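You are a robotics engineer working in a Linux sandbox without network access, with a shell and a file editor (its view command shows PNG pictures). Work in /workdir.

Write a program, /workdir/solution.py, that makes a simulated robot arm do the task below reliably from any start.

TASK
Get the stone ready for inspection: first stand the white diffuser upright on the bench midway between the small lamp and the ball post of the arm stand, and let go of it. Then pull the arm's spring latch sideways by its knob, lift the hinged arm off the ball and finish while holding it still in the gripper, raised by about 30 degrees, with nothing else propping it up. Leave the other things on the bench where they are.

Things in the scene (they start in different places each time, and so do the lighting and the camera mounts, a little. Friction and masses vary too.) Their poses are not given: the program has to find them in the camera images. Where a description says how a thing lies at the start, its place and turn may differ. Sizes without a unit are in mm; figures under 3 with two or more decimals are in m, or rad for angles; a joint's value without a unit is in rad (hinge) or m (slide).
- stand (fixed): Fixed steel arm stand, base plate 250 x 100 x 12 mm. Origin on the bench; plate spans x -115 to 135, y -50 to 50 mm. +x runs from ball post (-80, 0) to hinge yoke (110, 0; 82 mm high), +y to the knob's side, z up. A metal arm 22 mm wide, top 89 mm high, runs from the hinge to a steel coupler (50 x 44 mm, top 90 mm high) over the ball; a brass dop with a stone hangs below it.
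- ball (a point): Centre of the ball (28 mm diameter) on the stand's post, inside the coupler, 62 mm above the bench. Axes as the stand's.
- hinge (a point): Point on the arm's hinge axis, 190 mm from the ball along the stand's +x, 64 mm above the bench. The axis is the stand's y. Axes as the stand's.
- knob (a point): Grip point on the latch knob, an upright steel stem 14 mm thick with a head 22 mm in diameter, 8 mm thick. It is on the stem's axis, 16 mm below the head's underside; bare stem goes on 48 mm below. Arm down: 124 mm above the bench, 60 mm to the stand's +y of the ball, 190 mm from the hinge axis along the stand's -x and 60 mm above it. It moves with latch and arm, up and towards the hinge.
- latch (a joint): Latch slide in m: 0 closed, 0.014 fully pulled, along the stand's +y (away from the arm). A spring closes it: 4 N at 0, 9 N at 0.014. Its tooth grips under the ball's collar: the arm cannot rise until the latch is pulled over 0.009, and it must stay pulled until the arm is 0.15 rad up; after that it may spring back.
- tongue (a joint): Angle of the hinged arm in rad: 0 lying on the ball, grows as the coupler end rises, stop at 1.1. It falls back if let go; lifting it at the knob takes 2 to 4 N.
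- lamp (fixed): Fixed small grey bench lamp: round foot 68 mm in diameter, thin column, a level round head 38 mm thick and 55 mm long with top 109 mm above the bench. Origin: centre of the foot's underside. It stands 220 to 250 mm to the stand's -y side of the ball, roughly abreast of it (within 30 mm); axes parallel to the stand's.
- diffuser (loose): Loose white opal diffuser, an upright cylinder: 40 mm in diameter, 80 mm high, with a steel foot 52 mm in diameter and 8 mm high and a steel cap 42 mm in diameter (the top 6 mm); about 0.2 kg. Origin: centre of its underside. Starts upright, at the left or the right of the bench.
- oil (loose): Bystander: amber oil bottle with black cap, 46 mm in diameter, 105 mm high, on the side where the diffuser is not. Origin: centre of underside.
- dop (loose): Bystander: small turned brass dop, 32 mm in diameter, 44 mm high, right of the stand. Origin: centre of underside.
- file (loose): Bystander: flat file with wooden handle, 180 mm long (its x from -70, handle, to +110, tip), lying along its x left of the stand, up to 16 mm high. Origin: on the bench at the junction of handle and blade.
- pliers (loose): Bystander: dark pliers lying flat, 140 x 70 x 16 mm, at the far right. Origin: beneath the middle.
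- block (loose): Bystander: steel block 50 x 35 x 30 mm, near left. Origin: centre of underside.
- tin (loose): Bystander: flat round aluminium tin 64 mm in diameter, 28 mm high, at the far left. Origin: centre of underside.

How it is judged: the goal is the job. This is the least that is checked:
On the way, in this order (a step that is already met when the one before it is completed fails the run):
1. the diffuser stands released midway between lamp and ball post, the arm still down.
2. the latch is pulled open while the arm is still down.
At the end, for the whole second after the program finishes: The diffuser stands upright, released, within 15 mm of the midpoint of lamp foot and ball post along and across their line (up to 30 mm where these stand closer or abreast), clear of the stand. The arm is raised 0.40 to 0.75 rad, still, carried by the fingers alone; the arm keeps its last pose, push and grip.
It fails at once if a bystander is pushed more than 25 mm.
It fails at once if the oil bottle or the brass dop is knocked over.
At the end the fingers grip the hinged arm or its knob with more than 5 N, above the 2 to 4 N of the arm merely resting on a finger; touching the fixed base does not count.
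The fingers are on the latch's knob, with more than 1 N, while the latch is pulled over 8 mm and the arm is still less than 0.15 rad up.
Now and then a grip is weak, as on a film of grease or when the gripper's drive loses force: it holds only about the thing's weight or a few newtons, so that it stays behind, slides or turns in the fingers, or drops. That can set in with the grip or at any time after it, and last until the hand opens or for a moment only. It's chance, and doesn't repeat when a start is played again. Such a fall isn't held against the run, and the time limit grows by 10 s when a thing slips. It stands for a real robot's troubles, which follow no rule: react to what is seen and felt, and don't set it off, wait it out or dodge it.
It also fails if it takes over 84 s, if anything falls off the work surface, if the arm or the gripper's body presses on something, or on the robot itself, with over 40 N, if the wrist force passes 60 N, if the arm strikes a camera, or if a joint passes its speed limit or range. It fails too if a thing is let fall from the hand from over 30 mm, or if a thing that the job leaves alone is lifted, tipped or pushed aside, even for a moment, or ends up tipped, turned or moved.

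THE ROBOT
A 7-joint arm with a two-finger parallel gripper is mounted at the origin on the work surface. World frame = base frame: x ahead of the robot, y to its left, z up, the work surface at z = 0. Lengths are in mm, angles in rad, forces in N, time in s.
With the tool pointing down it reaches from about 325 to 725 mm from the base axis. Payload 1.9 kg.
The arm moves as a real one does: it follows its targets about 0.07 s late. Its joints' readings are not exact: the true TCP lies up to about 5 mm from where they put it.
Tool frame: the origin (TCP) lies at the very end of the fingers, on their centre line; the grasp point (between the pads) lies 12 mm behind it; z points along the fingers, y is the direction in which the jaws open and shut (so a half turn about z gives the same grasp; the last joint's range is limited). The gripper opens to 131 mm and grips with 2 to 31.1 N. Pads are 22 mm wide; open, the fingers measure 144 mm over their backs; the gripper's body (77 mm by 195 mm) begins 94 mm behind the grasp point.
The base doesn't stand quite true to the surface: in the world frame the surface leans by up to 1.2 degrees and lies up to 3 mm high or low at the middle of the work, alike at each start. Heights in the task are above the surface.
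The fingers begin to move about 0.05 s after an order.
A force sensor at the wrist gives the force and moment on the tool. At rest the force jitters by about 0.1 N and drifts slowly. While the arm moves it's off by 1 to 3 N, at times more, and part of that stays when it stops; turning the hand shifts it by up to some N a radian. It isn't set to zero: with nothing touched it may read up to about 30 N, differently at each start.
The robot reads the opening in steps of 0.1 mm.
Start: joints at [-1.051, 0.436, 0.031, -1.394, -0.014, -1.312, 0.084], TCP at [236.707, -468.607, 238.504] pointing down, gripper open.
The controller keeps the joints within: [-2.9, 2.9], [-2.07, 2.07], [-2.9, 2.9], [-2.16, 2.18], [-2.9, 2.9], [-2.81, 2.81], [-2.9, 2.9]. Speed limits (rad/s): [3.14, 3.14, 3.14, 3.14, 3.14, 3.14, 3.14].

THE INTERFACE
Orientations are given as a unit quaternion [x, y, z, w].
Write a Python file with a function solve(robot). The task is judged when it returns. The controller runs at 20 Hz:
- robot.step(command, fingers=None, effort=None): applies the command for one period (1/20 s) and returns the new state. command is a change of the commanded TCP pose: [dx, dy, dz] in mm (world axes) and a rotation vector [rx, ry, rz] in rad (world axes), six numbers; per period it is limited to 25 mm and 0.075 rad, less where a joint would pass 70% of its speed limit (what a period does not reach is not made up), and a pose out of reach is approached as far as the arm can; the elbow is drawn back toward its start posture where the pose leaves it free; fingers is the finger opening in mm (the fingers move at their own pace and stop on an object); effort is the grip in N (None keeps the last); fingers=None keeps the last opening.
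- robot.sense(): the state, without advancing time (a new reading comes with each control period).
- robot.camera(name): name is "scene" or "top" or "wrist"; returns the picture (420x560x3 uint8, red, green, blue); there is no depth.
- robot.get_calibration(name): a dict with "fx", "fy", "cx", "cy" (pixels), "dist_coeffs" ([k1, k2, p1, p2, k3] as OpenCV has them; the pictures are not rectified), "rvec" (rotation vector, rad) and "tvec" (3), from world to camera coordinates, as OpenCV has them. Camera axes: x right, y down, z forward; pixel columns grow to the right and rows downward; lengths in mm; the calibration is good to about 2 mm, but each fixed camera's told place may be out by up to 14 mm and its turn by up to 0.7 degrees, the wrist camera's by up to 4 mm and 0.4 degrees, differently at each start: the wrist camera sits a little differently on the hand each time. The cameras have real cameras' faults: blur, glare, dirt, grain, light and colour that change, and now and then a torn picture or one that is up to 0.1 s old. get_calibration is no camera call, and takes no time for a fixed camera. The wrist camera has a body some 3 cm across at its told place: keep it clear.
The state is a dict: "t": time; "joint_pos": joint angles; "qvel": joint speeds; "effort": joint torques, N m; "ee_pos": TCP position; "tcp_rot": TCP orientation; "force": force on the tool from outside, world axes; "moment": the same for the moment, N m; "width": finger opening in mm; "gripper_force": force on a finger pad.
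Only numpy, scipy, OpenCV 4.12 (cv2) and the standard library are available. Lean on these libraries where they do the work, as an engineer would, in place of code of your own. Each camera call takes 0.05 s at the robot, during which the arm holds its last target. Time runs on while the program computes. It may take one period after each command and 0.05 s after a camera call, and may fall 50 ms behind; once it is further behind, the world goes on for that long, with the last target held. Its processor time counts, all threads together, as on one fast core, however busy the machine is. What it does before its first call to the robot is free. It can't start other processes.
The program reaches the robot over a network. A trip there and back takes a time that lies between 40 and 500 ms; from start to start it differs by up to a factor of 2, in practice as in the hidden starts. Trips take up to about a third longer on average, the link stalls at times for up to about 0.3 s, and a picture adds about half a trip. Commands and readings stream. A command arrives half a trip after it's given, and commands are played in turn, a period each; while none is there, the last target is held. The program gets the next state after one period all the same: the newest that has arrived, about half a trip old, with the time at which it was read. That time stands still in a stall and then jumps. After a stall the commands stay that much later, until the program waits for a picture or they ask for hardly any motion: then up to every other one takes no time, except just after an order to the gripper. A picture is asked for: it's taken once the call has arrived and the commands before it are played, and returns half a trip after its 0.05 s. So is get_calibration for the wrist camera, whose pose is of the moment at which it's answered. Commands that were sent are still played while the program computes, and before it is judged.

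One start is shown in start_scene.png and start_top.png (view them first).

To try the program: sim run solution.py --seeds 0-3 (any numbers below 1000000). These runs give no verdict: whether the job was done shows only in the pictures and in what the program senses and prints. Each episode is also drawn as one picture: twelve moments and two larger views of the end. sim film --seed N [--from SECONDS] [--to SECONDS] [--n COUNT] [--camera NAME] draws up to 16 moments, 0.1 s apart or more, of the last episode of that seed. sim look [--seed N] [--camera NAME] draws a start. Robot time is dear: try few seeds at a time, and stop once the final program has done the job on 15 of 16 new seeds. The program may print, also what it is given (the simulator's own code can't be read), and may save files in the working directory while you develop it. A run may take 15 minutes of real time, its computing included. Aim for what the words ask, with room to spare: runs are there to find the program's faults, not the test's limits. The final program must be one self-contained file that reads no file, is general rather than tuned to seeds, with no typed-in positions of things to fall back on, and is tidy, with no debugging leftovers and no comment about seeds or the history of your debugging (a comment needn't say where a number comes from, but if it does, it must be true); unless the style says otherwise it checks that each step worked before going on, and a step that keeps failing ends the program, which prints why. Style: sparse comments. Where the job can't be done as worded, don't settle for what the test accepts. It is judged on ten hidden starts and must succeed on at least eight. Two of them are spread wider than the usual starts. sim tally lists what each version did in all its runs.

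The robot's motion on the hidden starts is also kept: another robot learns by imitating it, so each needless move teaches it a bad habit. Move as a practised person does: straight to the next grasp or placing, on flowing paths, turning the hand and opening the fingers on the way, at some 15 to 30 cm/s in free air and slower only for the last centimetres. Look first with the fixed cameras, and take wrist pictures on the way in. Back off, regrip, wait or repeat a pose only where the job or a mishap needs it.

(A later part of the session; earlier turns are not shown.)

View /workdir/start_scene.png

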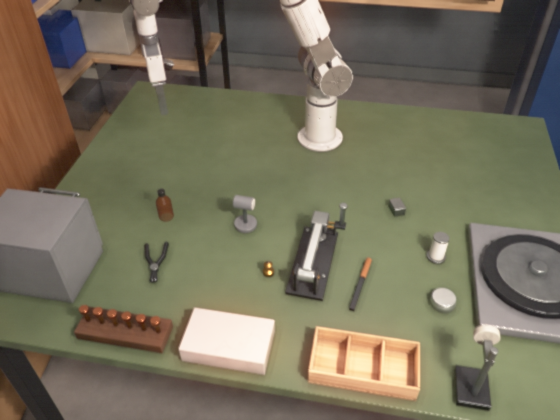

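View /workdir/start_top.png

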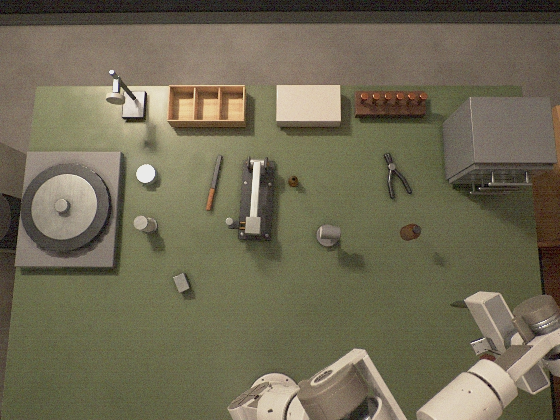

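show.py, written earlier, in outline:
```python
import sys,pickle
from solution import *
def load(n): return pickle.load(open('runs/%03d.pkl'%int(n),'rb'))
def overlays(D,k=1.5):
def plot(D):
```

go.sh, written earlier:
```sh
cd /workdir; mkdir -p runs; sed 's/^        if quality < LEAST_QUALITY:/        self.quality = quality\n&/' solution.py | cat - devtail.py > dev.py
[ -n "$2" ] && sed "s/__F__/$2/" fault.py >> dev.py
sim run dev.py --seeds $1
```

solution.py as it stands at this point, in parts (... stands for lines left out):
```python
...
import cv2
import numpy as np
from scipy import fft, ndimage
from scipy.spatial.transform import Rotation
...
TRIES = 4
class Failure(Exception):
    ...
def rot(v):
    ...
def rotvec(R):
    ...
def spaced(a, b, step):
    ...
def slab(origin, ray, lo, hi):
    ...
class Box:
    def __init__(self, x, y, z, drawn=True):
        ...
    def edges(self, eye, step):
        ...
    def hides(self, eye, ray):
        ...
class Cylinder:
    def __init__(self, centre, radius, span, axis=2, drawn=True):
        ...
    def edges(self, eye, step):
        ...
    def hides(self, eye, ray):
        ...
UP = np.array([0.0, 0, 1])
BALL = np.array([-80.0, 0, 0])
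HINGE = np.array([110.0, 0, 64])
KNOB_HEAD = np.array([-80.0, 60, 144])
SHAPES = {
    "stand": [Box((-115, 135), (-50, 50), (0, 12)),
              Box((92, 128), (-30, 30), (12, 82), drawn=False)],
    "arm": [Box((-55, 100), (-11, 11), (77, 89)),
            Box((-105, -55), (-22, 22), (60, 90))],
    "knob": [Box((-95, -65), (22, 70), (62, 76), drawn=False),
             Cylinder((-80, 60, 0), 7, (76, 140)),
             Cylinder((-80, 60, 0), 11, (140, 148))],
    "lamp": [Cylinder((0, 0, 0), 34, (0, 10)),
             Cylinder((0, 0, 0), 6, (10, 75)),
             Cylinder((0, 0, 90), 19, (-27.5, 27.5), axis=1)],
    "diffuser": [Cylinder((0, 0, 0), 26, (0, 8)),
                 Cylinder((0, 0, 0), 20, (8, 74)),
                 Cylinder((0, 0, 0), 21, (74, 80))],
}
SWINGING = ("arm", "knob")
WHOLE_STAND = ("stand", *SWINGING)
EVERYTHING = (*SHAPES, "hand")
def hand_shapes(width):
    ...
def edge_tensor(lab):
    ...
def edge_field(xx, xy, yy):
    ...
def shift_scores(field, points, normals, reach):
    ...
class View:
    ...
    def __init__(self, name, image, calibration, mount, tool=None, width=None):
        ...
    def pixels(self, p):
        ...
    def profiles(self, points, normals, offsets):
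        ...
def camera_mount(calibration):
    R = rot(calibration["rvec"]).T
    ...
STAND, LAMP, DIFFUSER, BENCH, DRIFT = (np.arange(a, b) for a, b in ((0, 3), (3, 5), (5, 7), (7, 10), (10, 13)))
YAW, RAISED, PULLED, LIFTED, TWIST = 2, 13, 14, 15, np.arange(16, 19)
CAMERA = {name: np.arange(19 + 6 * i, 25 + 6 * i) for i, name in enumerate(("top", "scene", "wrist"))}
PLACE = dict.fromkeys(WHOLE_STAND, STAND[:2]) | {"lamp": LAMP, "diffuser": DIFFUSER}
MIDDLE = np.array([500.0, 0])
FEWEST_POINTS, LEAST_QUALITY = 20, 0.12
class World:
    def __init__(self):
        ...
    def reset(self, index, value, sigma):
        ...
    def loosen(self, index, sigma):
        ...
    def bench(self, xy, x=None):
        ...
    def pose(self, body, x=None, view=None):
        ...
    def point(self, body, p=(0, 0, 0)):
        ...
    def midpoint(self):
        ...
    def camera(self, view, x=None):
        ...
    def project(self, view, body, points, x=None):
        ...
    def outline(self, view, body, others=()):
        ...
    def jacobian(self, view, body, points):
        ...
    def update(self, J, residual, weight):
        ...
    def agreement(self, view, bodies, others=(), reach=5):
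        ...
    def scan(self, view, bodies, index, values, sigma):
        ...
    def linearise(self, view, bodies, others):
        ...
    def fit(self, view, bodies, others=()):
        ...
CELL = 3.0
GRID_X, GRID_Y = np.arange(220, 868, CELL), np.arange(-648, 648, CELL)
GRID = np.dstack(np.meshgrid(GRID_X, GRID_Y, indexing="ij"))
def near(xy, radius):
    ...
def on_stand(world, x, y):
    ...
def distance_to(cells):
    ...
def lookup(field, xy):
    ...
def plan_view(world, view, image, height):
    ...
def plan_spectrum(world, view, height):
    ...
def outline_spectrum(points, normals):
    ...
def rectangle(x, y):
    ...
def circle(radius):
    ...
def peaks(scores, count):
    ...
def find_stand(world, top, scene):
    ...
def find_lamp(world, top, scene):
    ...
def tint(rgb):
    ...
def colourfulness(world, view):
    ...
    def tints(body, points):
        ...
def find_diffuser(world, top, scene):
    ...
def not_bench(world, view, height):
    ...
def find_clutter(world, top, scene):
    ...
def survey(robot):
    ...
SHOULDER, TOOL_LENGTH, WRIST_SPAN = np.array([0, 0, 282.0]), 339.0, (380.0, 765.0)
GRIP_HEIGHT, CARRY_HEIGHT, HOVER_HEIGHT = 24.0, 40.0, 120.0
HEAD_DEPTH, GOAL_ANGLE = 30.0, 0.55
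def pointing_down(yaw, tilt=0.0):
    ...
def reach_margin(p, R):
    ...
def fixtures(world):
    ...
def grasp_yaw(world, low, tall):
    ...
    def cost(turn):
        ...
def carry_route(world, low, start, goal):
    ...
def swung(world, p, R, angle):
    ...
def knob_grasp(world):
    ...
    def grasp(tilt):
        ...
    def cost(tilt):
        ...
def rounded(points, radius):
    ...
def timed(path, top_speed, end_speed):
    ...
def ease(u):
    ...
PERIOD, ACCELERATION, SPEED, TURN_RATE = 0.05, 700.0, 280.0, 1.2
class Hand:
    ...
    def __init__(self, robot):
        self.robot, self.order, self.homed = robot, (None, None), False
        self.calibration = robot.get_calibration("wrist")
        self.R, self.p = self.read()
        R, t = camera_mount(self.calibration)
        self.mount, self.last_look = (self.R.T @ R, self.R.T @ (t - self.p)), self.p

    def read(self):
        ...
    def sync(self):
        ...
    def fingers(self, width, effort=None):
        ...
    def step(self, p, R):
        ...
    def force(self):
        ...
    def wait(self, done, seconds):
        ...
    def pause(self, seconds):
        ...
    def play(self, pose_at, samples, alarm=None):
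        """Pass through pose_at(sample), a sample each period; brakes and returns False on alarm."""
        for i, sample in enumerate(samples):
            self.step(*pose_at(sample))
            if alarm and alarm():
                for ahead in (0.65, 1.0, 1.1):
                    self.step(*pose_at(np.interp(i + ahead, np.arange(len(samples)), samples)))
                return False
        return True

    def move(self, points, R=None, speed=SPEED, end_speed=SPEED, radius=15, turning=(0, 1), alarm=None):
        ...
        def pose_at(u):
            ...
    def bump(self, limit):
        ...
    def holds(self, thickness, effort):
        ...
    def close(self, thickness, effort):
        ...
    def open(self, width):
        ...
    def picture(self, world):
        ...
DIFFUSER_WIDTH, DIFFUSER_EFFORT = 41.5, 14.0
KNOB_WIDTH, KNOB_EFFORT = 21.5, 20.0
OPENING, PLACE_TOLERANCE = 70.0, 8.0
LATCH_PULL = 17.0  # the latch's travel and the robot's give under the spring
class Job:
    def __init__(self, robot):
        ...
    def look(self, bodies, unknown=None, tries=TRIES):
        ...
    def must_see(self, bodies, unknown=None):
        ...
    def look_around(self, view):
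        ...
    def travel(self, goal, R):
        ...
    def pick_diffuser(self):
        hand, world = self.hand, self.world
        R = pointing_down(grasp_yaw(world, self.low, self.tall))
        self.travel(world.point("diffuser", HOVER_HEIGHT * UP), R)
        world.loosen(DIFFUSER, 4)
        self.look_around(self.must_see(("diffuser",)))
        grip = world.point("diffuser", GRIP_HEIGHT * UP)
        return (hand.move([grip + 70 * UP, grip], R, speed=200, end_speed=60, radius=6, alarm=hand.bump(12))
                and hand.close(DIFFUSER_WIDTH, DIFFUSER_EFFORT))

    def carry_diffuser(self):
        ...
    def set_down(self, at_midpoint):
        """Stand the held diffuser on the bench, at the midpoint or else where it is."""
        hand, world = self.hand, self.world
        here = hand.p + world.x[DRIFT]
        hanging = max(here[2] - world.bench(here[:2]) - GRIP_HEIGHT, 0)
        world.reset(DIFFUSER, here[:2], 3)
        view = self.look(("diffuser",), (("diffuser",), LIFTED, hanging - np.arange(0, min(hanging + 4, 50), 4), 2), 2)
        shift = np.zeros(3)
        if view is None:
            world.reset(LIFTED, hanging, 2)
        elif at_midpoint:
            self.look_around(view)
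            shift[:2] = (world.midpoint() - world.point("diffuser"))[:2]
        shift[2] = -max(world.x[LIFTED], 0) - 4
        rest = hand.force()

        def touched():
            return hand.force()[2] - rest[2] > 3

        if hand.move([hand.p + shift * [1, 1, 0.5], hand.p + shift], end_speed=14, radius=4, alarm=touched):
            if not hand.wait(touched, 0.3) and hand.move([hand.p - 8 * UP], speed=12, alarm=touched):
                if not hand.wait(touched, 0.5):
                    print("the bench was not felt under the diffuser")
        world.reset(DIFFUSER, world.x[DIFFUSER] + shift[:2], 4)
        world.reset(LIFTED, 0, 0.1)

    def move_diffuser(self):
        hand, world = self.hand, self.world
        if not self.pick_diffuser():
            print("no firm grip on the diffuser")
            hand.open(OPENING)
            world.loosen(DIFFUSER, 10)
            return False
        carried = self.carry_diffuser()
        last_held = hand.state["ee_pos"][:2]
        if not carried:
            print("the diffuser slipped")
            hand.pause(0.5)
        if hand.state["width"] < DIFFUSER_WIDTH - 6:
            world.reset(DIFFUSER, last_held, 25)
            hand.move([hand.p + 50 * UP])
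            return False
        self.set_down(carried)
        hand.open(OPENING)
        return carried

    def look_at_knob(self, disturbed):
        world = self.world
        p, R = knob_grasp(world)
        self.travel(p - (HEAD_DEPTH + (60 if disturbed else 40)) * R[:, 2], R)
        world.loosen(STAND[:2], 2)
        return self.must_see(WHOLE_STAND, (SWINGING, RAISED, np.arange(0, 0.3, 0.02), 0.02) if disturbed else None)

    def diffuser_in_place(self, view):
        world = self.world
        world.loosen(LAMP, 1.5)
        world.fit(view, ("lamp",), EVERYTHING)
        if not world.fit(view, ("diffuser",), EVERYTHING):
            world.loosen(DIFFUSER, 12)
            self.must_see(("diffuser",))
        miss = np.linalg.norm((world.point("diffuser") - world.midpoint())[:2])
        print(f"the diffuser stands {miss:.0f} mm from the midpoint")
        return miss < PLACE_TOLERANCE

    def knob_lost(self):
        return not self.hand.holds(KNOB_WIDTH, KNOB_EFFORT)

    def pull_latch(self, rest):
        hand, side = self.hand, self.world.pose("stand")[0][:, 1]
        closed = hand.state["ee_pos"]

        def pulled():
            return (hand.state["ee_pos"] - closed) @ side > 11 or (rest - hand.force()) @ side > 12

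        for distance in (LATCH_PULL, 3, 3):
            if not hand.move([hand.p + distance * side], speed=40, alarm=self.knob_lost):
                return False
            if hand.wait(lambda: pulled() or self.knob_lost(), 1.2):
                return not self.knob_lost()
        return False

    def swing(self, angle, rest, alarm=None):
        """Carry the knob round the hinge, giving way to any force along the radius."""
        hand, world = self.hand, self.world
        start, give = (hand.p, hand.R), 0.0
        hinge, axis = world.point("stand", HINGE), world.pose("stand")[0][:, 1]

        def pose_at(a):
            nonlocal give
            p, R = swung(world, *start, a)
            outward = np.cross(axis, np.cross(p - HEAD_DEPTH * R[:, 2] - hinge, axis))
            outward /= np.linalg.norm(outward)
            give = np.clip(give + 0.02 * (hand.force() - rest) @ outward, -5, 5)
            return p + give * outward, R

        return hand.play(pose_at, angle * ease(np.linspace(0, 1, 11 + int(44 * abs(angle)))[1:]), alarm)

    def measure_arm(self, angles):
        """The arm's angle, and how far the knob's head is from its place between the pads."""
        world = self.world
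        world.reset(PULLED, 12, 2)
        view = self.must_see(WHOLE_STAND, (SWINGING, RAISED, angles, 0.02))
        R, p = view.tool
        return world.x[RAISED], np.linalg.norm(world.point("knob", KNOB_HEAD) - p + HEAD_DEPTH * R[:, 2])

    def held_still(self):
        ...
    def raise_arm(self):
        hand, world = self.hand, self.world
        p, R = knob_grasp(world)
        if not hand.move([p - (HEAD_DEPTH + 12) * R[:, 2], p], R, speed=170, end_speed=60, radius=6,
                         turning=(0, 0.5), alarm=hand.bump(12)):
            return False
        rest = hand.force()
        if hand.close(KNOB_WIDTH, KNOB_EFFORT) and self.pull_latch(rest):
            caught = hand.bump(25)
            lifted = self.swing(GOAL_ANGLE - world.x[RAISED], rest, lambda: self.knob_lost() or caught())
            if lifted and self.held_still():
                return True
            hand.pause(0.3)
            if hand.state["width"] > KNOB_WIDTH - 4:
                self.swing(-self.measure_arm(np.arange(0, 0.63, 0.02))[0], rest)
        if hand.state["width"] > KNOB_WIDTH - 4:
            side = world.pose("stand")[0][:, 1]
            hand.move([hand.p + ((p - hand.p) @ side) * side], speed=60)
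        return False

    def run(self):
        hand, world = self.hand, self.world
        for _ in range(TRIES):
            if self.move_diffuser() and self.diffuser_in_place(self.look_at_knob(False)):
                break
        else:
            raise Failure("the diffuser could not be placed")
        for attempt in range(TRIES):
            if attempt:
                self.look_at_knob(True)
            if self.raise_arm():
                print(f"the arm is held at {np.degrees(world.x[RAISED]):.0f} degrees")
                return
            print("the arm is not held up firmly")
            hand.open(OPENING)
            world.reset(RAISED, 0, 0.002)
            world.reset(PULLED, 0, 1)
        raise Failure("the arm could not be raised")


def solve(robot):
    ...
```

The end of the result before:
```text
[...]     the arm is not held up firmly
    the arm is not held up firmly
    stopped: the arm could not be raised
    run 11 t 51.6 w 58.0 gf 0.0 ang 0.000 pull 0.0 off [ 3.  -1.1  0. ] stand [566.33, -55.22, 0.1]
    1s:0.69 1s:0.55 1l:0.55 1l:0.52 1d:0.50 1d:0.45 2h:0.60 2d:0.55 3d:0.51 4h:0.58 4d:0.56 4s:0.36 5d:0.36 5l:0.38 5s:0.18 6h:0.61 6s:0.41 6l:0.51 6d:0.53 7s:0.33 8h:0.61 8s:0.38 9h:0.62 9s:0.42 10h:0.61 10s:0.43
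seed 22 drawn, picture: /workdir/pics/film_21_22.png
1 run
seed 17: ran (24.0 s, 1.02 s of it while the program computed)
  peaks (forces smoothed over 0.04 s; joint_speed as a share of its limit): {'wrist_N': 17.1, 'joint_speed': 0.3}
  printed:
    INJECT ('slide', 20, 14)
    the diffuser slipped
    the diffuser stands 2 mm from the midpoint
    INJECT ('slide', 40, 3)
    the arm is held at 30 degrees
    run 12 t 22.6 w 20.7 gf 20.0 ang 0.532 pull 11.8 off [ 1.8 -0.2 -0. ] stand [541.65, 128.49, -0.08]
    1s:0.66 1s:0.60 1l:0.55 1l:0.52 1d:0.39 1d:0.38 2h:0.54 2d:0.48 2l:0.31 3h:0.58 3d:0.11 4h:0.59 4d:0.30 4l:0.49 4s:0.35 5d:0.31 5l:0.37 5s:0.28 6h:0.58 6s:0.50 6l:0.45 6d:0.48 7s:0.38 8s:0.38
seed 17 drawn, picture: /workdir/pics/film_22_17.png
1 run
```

```bash
cd /workdir; python3 show.py 11 | tail -12; python3 - <<'E'
from show import *
D=load(11); I=overlays(D,1); D2=load(12); J=overlays(D2,1)
cv2.imwrite('m.png',np.vstack([np.hstack(I[5:8]),np.hstack([J[1],J[2],J[5]]),plot(D),plot(D2)]))
E
```

View /workdir/m.png

View /workdir/pics/film_21_22.png

```text
5 stand 0.18 [ 566.4  -55.4    0.1  504.2 -284.9  492.7 -176.2] [ -2.355  -0.004  -0.013 -12.491  -3.276   3.371  -0.001  -0.03   25.387] [ 1.3 -0.4 -1. ]
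6 hand 0.61 [ 566.4  -55.4    0.1  504.2 -284.9  495.5 -174.1] [ -2.35   -0.004  -0.013 -12.518  -3.291   3.344  -0.001  -0.03    0.   ] [ 1.4 -0.4 -1. ]
6 stand 0.41 [ 565.3  -55.8    0.1  504.3 -285.1  495.5 -174.1] [ -2.351  -0.002  -0.014 -11.958  -3.157   4.684  -0.001  -0.03    0.   ] [ 1.3 -0.5 -1. ]
6 lamp 0.51 [ 565.2  -55.4    0.1  504.4 -285.7  495.5 -174.1] [ -2.372  -0.003  -0.014 -12.04   -2.894   4.474  -0.001  -0.033   0.   ] [ 1.3 -0.4 -1. ]
6 diffuser 0.53 [ 564.5  -55.1    0.1  503.7 -285.6  498.  -175.5] [ -2.38   -0.003  -0.014 -12.698  -2.43    5.03   -0.001  -0.03   -0.008] [ 1.3 -0.4 -1. ]
7 stand 0.33 [ 564.5  -55.1    0.1  503.6 -285.7  498.1 -175.5] [ -2.368  -0.001  -0.013 -12.235  -1.889   4.386   0.502  10.789  -0.009] [ 1.3 -0.4 -1.1]
8 hand 0.61 [ 564.5  -55.1    0.1  503.6 -285.7  498.1 -175.5] [ -2.366  -0.001  -0.013 -12.253  -1.896   4.378   0.      0.     -0.009] [ 1.3 -0.4 -1.1]
8 stand 0.38 [ 565.9  -55.2    0.1  503.6 -285.8  498.2 -175.5] [ -2.365  -0.     -0.013 -12.393  -1.876   5.129   0.04   -0.013  -0.008] [ 1.3 -0.4 -1.1]
9 hand 0.62 [ 565.9  -55.2    0.1  503.6 -285.8  498.2 -175.5] [ -2.365  -0.     -0.013 -12.402  -1.879   5.128   0.      0.     -0.008] [ 1.3 -0.4 -1.1]
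9 stand 0.42 [ 566.5  -55.2    0.1  503.7 -285.8  498.2 -175.6] [ -2.365   0.     -0.013 -12.389  -1.844   5.573   0.036   0.064  -0.008] [ 1.3 -0.4 -1.1]
10 hand 0.61 [ 566.5  -55.2    0.1  503.7 -285.8  498.2 -175.6] [ -2.363   0.     -0.013 -12.397  -1.848   5.566   0.      0.     -0.008] [ 1.3 -0.4 -1.1]
10 stand 0.43 [ 566.3  -55.2    0.1  503.7 -285.8  498.2 -175.6] [ -2.363   0.001  -0.013 -12.383  -1.855   5.902   0.04    0.22   -0.008] [ 1.3 -0.4 -1.1]
```

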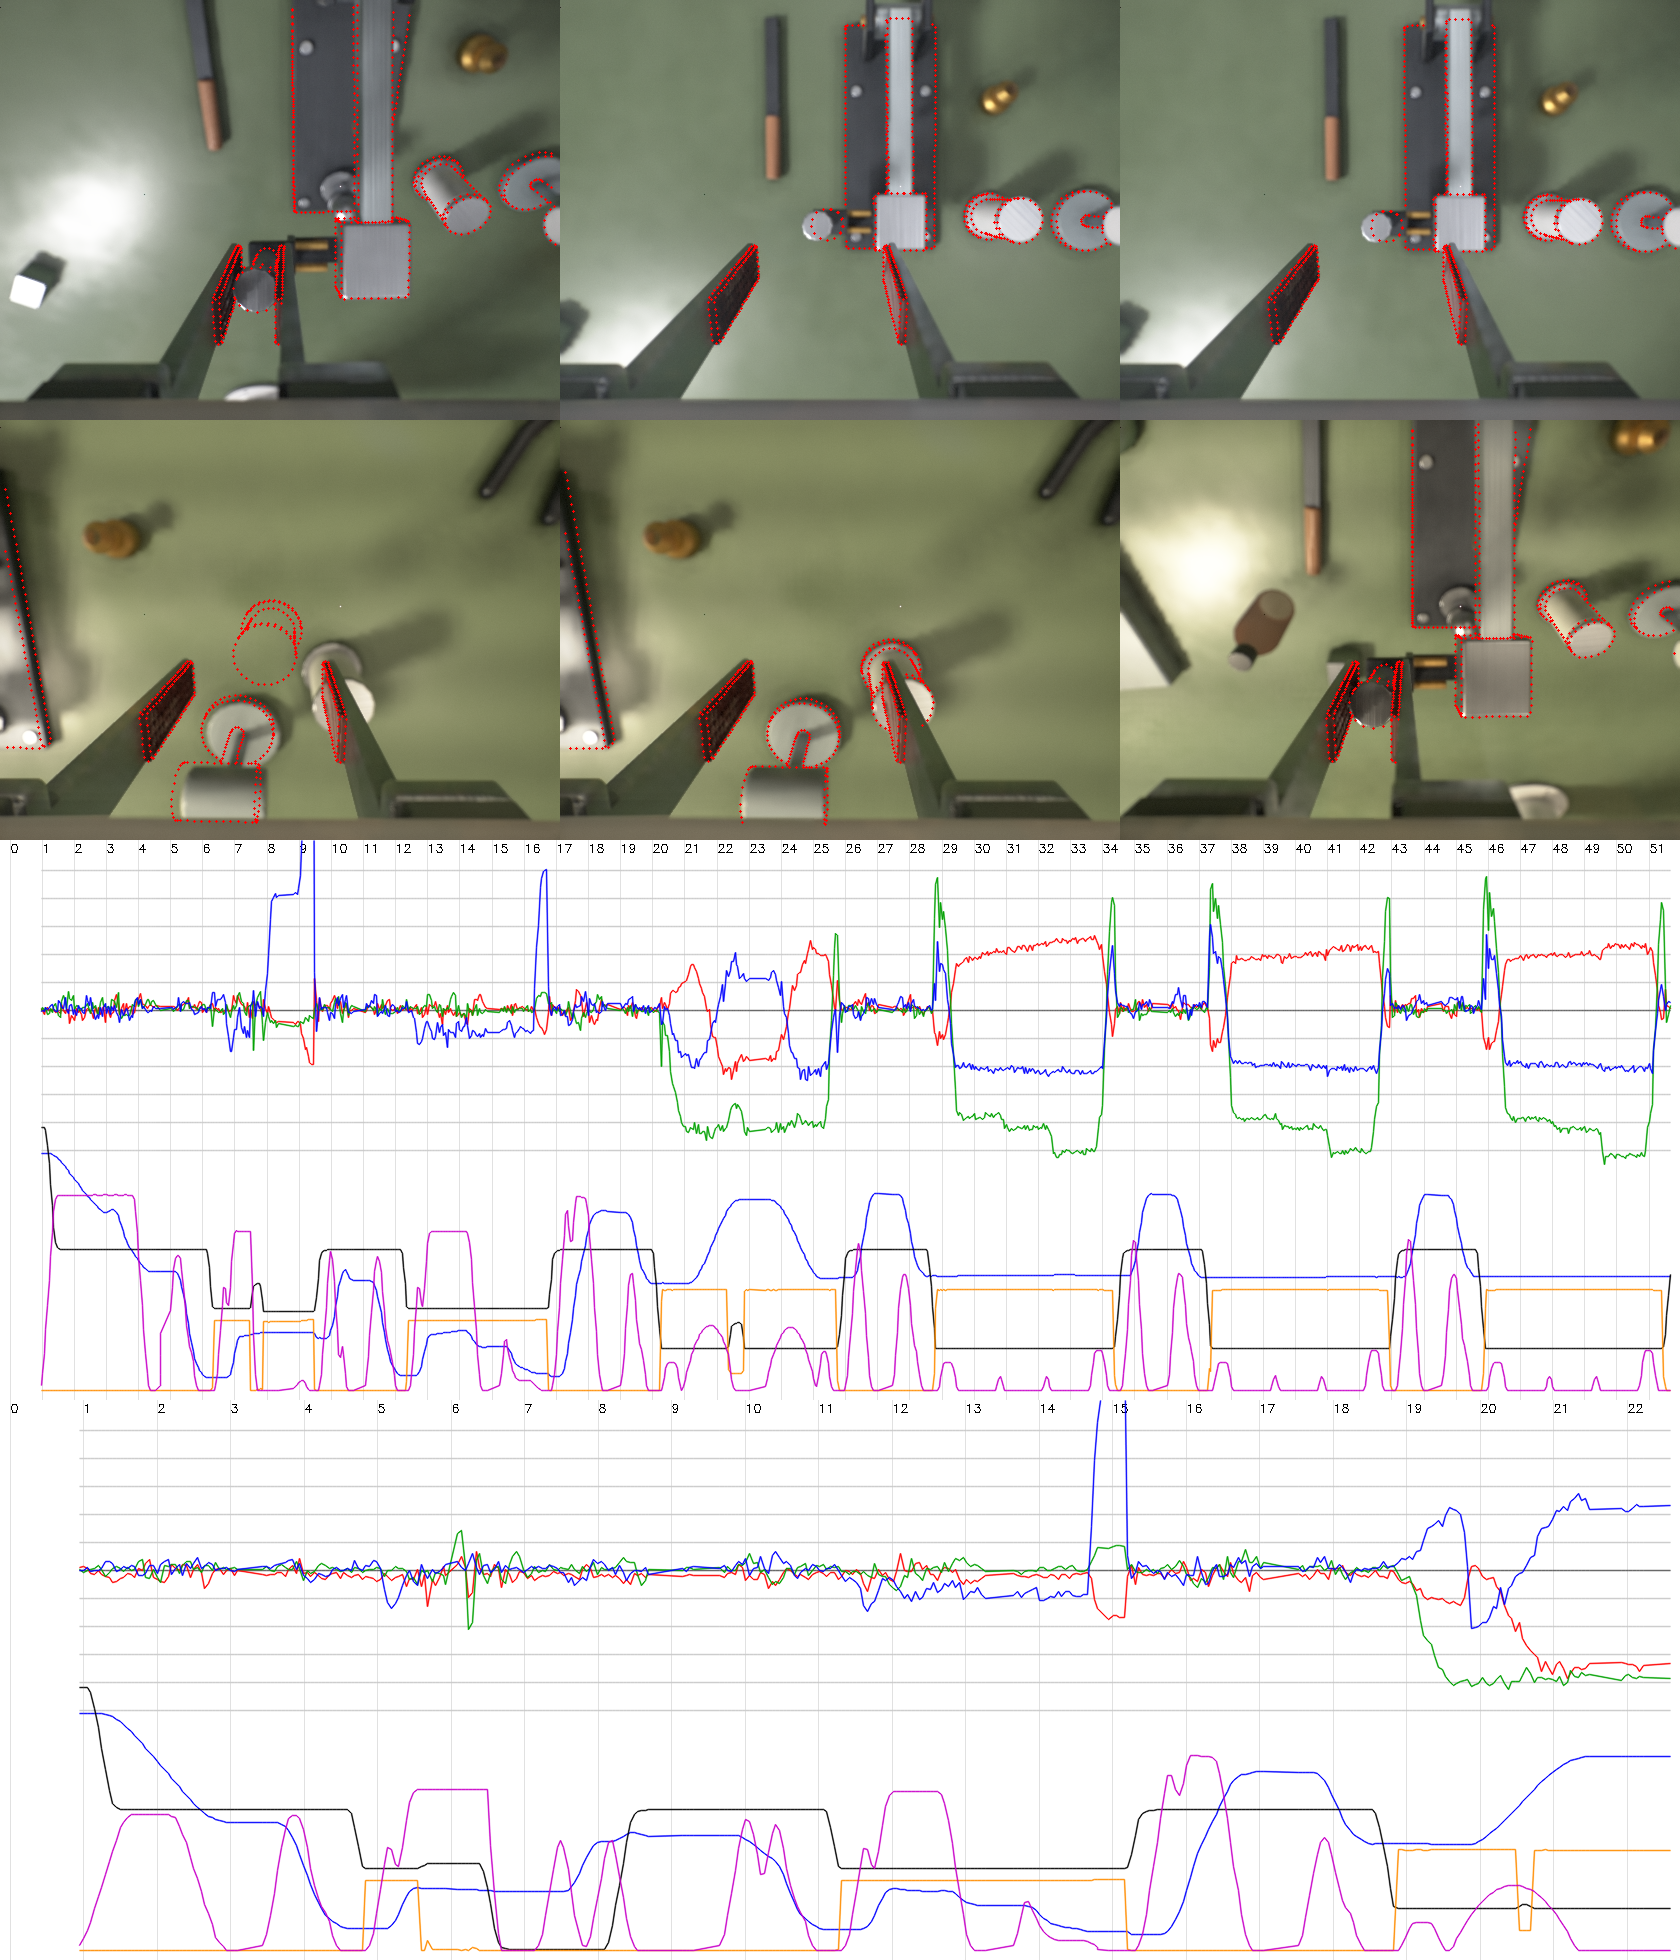

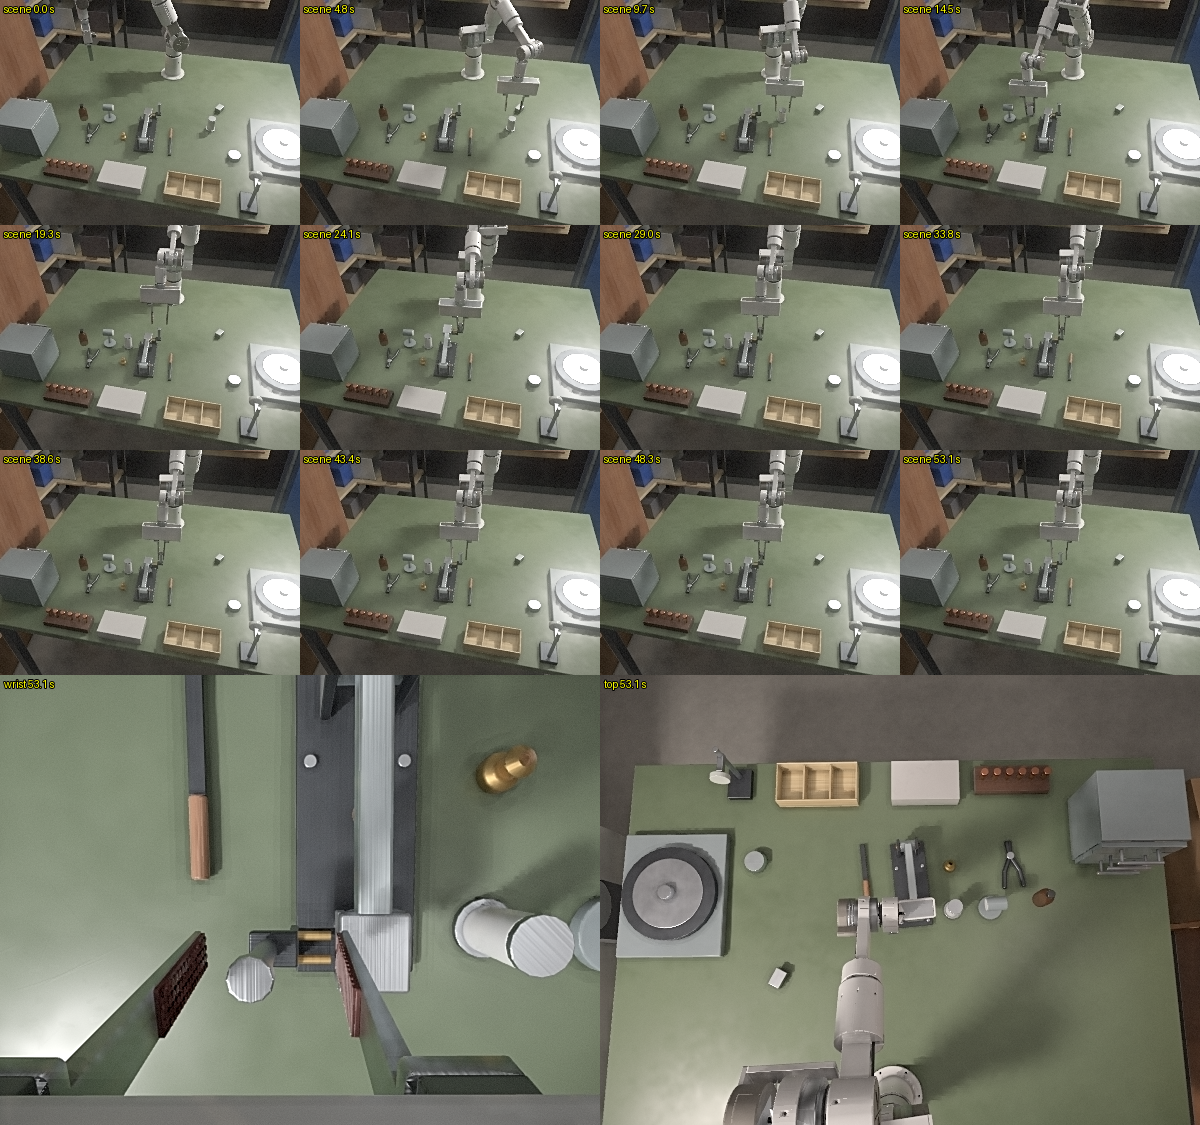

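```bash
cd /workdir; python3 show.py 11 | sed -n 5,15p; python3 - <<'E'
from show import *
for n in (4,5,6,7,8,9,10,12):
    D=load(n); L=D['log']; i=max(k for k,l in enumerate(L) if l[1]==0)
    rest=np.mean([l[3]['force'] for l in L[i:i+3]],0); x=D['fits'][-1][5]; Rz=rot([0,0,x[2]])
    F=(L[-1][3]['force']-rest)@Rz; a=x[13]+.4
    cmd=sum(l[0][:3] for l in L[i:]); act=L[-1][3]['ee_pos']-L[i+4][3]['ee_pos']
    print(n,'radial %.1f tang %.1f side %.1f'%(F@[-np.cos(a),0,np.sin(a)],F@[np.sin(a),0,np.cos(a)],F[1]),'cmd-act',((cmd-act)@Rz).round(1),'drift',x[10:13].round(1), 'bench',x[7:10].round(3))
E
```

```text
1 diffuser 0.5 [ 567.8  -56.5    0.1  505.5 -283.6  465.3  280.2] [-0.608 -0.007 -0.015  0.     0.     0.    -0.     0.     0.   ] [0. 0. 0.]
1 diffuser 0.45 [ 565.7  -56.2    0.1  503.8 -283.4  467.6  281.2] [-0.542 -0.011 -0.012  0.     0.     0.    -0.001  0.002  0.005] [0. 0. 0.]
2 hand 0.6 [ 565.7  -56.2    0.1  503.8 -283.4  467.6  281.2] [-0.542 -0.011 -0.012  0.     0.     0.    -0.001  0.002  0.005] [ 1.1 -0.4 -1. ]
2 diffuser 0.55 [ 569.5  -55.3    0.1  507.4 -282.5  473.2  283. ] [-1.734 -0.005 -0.014 -1.951 -0.869  5.375 -0.001  0.001  0.003] [ 1.3 -0.4 -1. ]
3 diffuser 0.51 [ 564.8  -55.5    0.1  502.8 -282.9  427.9  118.3] [ -2.006  -0.006  -0.013 -10.624  -1.522   7.077  -0.      0.001   1.92 ] [ 1.3 -0.4 -1. ]
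4 hand 0.58 [ 564.8  -55.6    0.1  502.8 -282.9  427.9  118.3] [ -2.005  -0.006  -0.014 -10.608  -1.519   7.073  -0.      0.001   0.   ] [ 1.4 -0.4 -1. ]
4 diffuser 0.56 [ 564.6  -55.8    0.1  502.6 -283.2  429.7  119.9] [ -1.965  -0.006  -0.014 -10.9    -1.794   6.695  -0.      0.001   0.002] [ 1.4 -0.4 -0.9]
4 stand 0.36 [ 564.6  -56.8    0.1  503.  -284.3  430.   119.9] [ -1.873  -0.007  -0.014 -10.998  -1.397   5.912   0.001  -0.029  -0.   ] [ 1.3 -0.4 -1. ]
5 diffuser 0.36 [ 564.6  -56.9    0.1  503.  -284.3  494.1 -174.3] [ -1.809  -0.006  -0.016 -11.11   -1.375   5.083   0.001  -0.029  25.865] [ 1.3 -0.4 -1. ]
5 lamp 0.38 [ 565.1  -56.6    0.1  504.  -283.8  493.7 -174.6] [ -1.725  -0.006  -0.016 -11.45   -1.66    4.902   0.     -0.026  25.745] [ 1.3 -0.4 -1. ]
5 stand 0.18 [ 566.4  -55.4    0.1  504.2 -284.9  492.7 -176.2] [ -2.355  -0.004  -0.013 -12.491  -3.276   3.371  -0.001  -0.03   25.387] [ 1.3 -0.4 -1. ]
4 radial 8.9 tang -1.6 side -8.4 cmd-act [3.1 5.4 1.2] drift [-2.6 -1.4  4.4] bench [-1.899 -0.003 -0.013]
5 radial 8.7 tang -1.8 side -7.5 cmd-act [3.9 6.1 1. ] drift [-0.8  2.   3.8] bench [-1.7   -0.005 -0.012]
6 radial 7.1 tang -1.2 side -8.2 cmd-act [3.7 6.8 0.9] drift [3.2 1.8 2.6] bench [-2.315  0.002 -0.018]
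7 radial 7.6 tang -1.7 side -8.2 cmd-act [3.5 7.1 0.6] drift [ 2.  -0.   5.5] bench [-1.639 -0.003 -0.011]
8 radial 8.8 tang -1.7 side -7.8 cmd-act [3. 6. 1.] drift [2.  3.  2.3] bench [-3.319 -0.006 -0.006]
9 radial 9.5 tang -2.0 side -7.8 cmd-act [4.6 7.3 0.1] drift [-4.4 -0.3  5.1] bench [-1.429 -0.005 -0.016]
10 radial 6.4 tang -1.9 side -8.1 cmd-act [1.7 5.6 2. ] drift [3.6 6.  2.9] bench [-3.376 -0.007 -0.009]
12 radial 4.9 tang 1.2 side -0.4 cmd-act [ 2.5 -0.6  4.9] drift [2.5 7.5 2.5] bench [-3.046 -0.006 -0.01 ]
```

```bash
cd /workdir; python3 - <<'E'
s=open('solution.py').read()
def rep(a,b):
    global s
    assert a in s,a
    s=s.replace(a,b)
a=s.index("    def pull_latch(");b=s.index("    def measure_arm")
s=s[:a]+'''    def pull_latch(self, rest):
        hand, side = self.hand, self.world.pose("stand")[0][:, 1]
        already = np.clip(self.world.x[PULLED], 0, 12)
        closed = hand.state["ee_pos"] - already * side

        def spring():
            return (rest - hand.force()) @ side

        def pulled():
            return (hand.state["ee_pos"] - closed) @ side > 11 or spring() > 12

        for distance in (LATCH_PULL - 0.8 * already, 4):
            if hand.move([hand.p + distance * side], speed=40, alarm=self.knob_lost):
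                hand.wait(lambda: pulled() or self.knob_lost(), 1.0)
            if pulled() or self.knob_lost():
                break
        return (pulled() or spring() > 6) and not self.knob_lost()

    def swing(self, angle, alarm=None):
        start = self.hand.p, self.hand.R
        angles = angle * ease(np.linspace(0, 1, 11 + int(44 * abs(angle)))[1:])
        return self.hand.play(lambda a: swung(self.world, *start, a), angles, alarm)

'''+s[b:]
rep("world.x[RAISED], rest, lambda","world.x[RAISED], lambda")
rep("np.arange(0, 0.63, 0.02))[0], rest)","np.arange(0, 0.63, 0.02))[0] - 0.05)")
a=s.index("    def look_at_knob(");b=s.index("    def diffuser_in_place")
s=s[:a]+'''    def go_over_knob(self, gap):
        p, R = knob_grasp(self.world)
        self.travel(p - (HEAD_DEPTH + gap) * R[:, 2], R)
        self.world.loosen(STAND[:2], 2)

    def find_knob_again(self):
        """An arm that was let go may rest on its latch, a little up and with the latch ajar."""
        world = self.world
        world.reset(RAISED, 0, 0.002)
        world.reset(PULLED, 5, 5)
        self.go_over_knob(60)
        view = self.must_see(("stand", "arm"), (("arm",), RAISED, np.arange(0, 0.3, 0.02), 0.02))
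        world.fit(view, ("knob",), EVERYTHING)

'''+s[b:]
rep('''    def diffuser_in_place(self, view):
        world = self.world
''','''    def diffuser_in_place(self):
        """From above the knob, one picture shows both the knob and how the diffuser stands."""
        world = self.world
        self.go_over_knob(40)
        view = self.must_see(WHOLE_STAND)
''')
rep("self.diffuser_in_place(self.look_at_knob(False))","self.diffuser_in_place()")
rep("self.look_at_knob(True)","self.find_knob_again()")
rep('''            world.reset(RAISED, 0, 0.002)
            world.reset(PULLED, 0, 1)
''','')
rep("world.reset(DIFFUSER, here[:2], 3)","world.reset(DIFFUSER, here[:2], 5 if at_midpoint else 12)")
rep('''            if alarm and alarm():
''','''            if alarm and alarm():
                self.alarm_at = self.state["ee_pos"]
''')
rep("self.robot, self.order, self.homed = robot, (None, None), False","self.robot, self.order, self.homed, self.alarm_at = robot, (None, None), False, None")
rep('''        last_held = hand.state["ee_pos"][:2]
        if not carried:
            print("the diffuser slipped")
            hand.pause(0.5)
        if hand.state["width"] < DIFFUSER_WIDTH - 6:
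            world.reset(DIFFUSER, last_held, 25)
            hand.move([hand.p + 50 * UP])
            return False
''','''        if not carried:
            print("the diffuser slipped")
            hand.pause(0.5)
            if hand.state["width"] < DIFFUSER_WIDTH - 6:
                world.reset(DIFFUSER, hand.alarm_at[:2], 30)
                hand.move([hand.p + 50 * UP])
                return False
''')
rep('''        return (hand.move([grip + 70 * UP, grip], R,''','''        above = grip + min(65 + np.linalg.norm((grip - hand.p)[:2]), HOVER_HEIGHT - GRIP_HEIGHT) * UP
        return (hand.move([above, grip], R,''')
open('solution.py','w').write(s)
E
sh go.sh 22 "{(20.0,1):('drop',48,8),(20.0,2):('weak',50,999)}"; sh go.sh 24 "{(14.0,1):('slide',18,22),(20.0,1):('drop',36,30)}"
```

```text
seed 22: ran (37.04 s, 1.36 s of it while the program computed)
  peaks (forces smoothed over 0.04 s; joint_speed as a share of its limit): {'wrist_N': 15.21, 'joint_speed': 0.32}
  printed:
    the diffuser stands 4 mm from the midpoint
    INJECT ('drop', 48, 8)
    the arm is not held up firmly
    INJECT ('weak', 50, 999)
    the arm is not held up firmly
    the arm is held at 31 degrees
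    run 13 t 35.6 w 20.7 gf 20.0 ang 0.542 pull 11.6 off [ 2.9 -0.6  0. ] stand [573.94, -55.0, 0.09]
    1s:0.69 1s:0.54 1l:0.55 1l:0.53 1d:0.49 1d:0.46 2h:0.59 2d:0.56 3d:0.36 3l:0.37 3s:0.19 4h:0.61 4s:0.43 4l:0.54 4d:0.53 5s:0.33 6h:0.62 6s:0.51 6k:0.73 7s:0.28 8h:0.61 8s:0.45 9s:0.32 10s:0.33
seed 22 drawn, picture: /workdir/pics/film_23_22.png
1 run
seed 24: ran (30.94 s, 1.3 s of it while the program computed)
  peaks (forces smoothed over 0.04 s; joint_speed as a share of its limit): {'wrist_N': 17.62, 'joint_speed': 0.35}
  printed:
    INJECT ('slide', 18, 22)
    the diffuser slipped
    the diffuser stands 4 mm from the midpoint
    INJECT ('drop', 36, 30)
    the arm is not held up firmly
    the arm is held at 31 degrees
    run 14 t 29.6 w 20.7 gf 20.0 ang 0.549 pull 12.4 off [ 2.9 -2.5  0. ] stand [542.84, 85.94, 0.01]
    1s:0.71 1s:0.60 1l:0.52 1l:0.53 1d:0.38 1d:0.61 2h:0.63 2d:0.55 2s:0.44 3h:0.55 3d:0.50 3l:0.45 3s:0.29 4d:0.36 4l:0.30 4s:0.25 5h:0.61 5s:0.60 5l:0.44 5d:0.57 6s:0.52 7h:0.61 7s:0.62 7k:0.00 8s:0.51 9s:0.54
seed 24 drawn, picture: /workdir/pics/film_24_24.png
1 run
```

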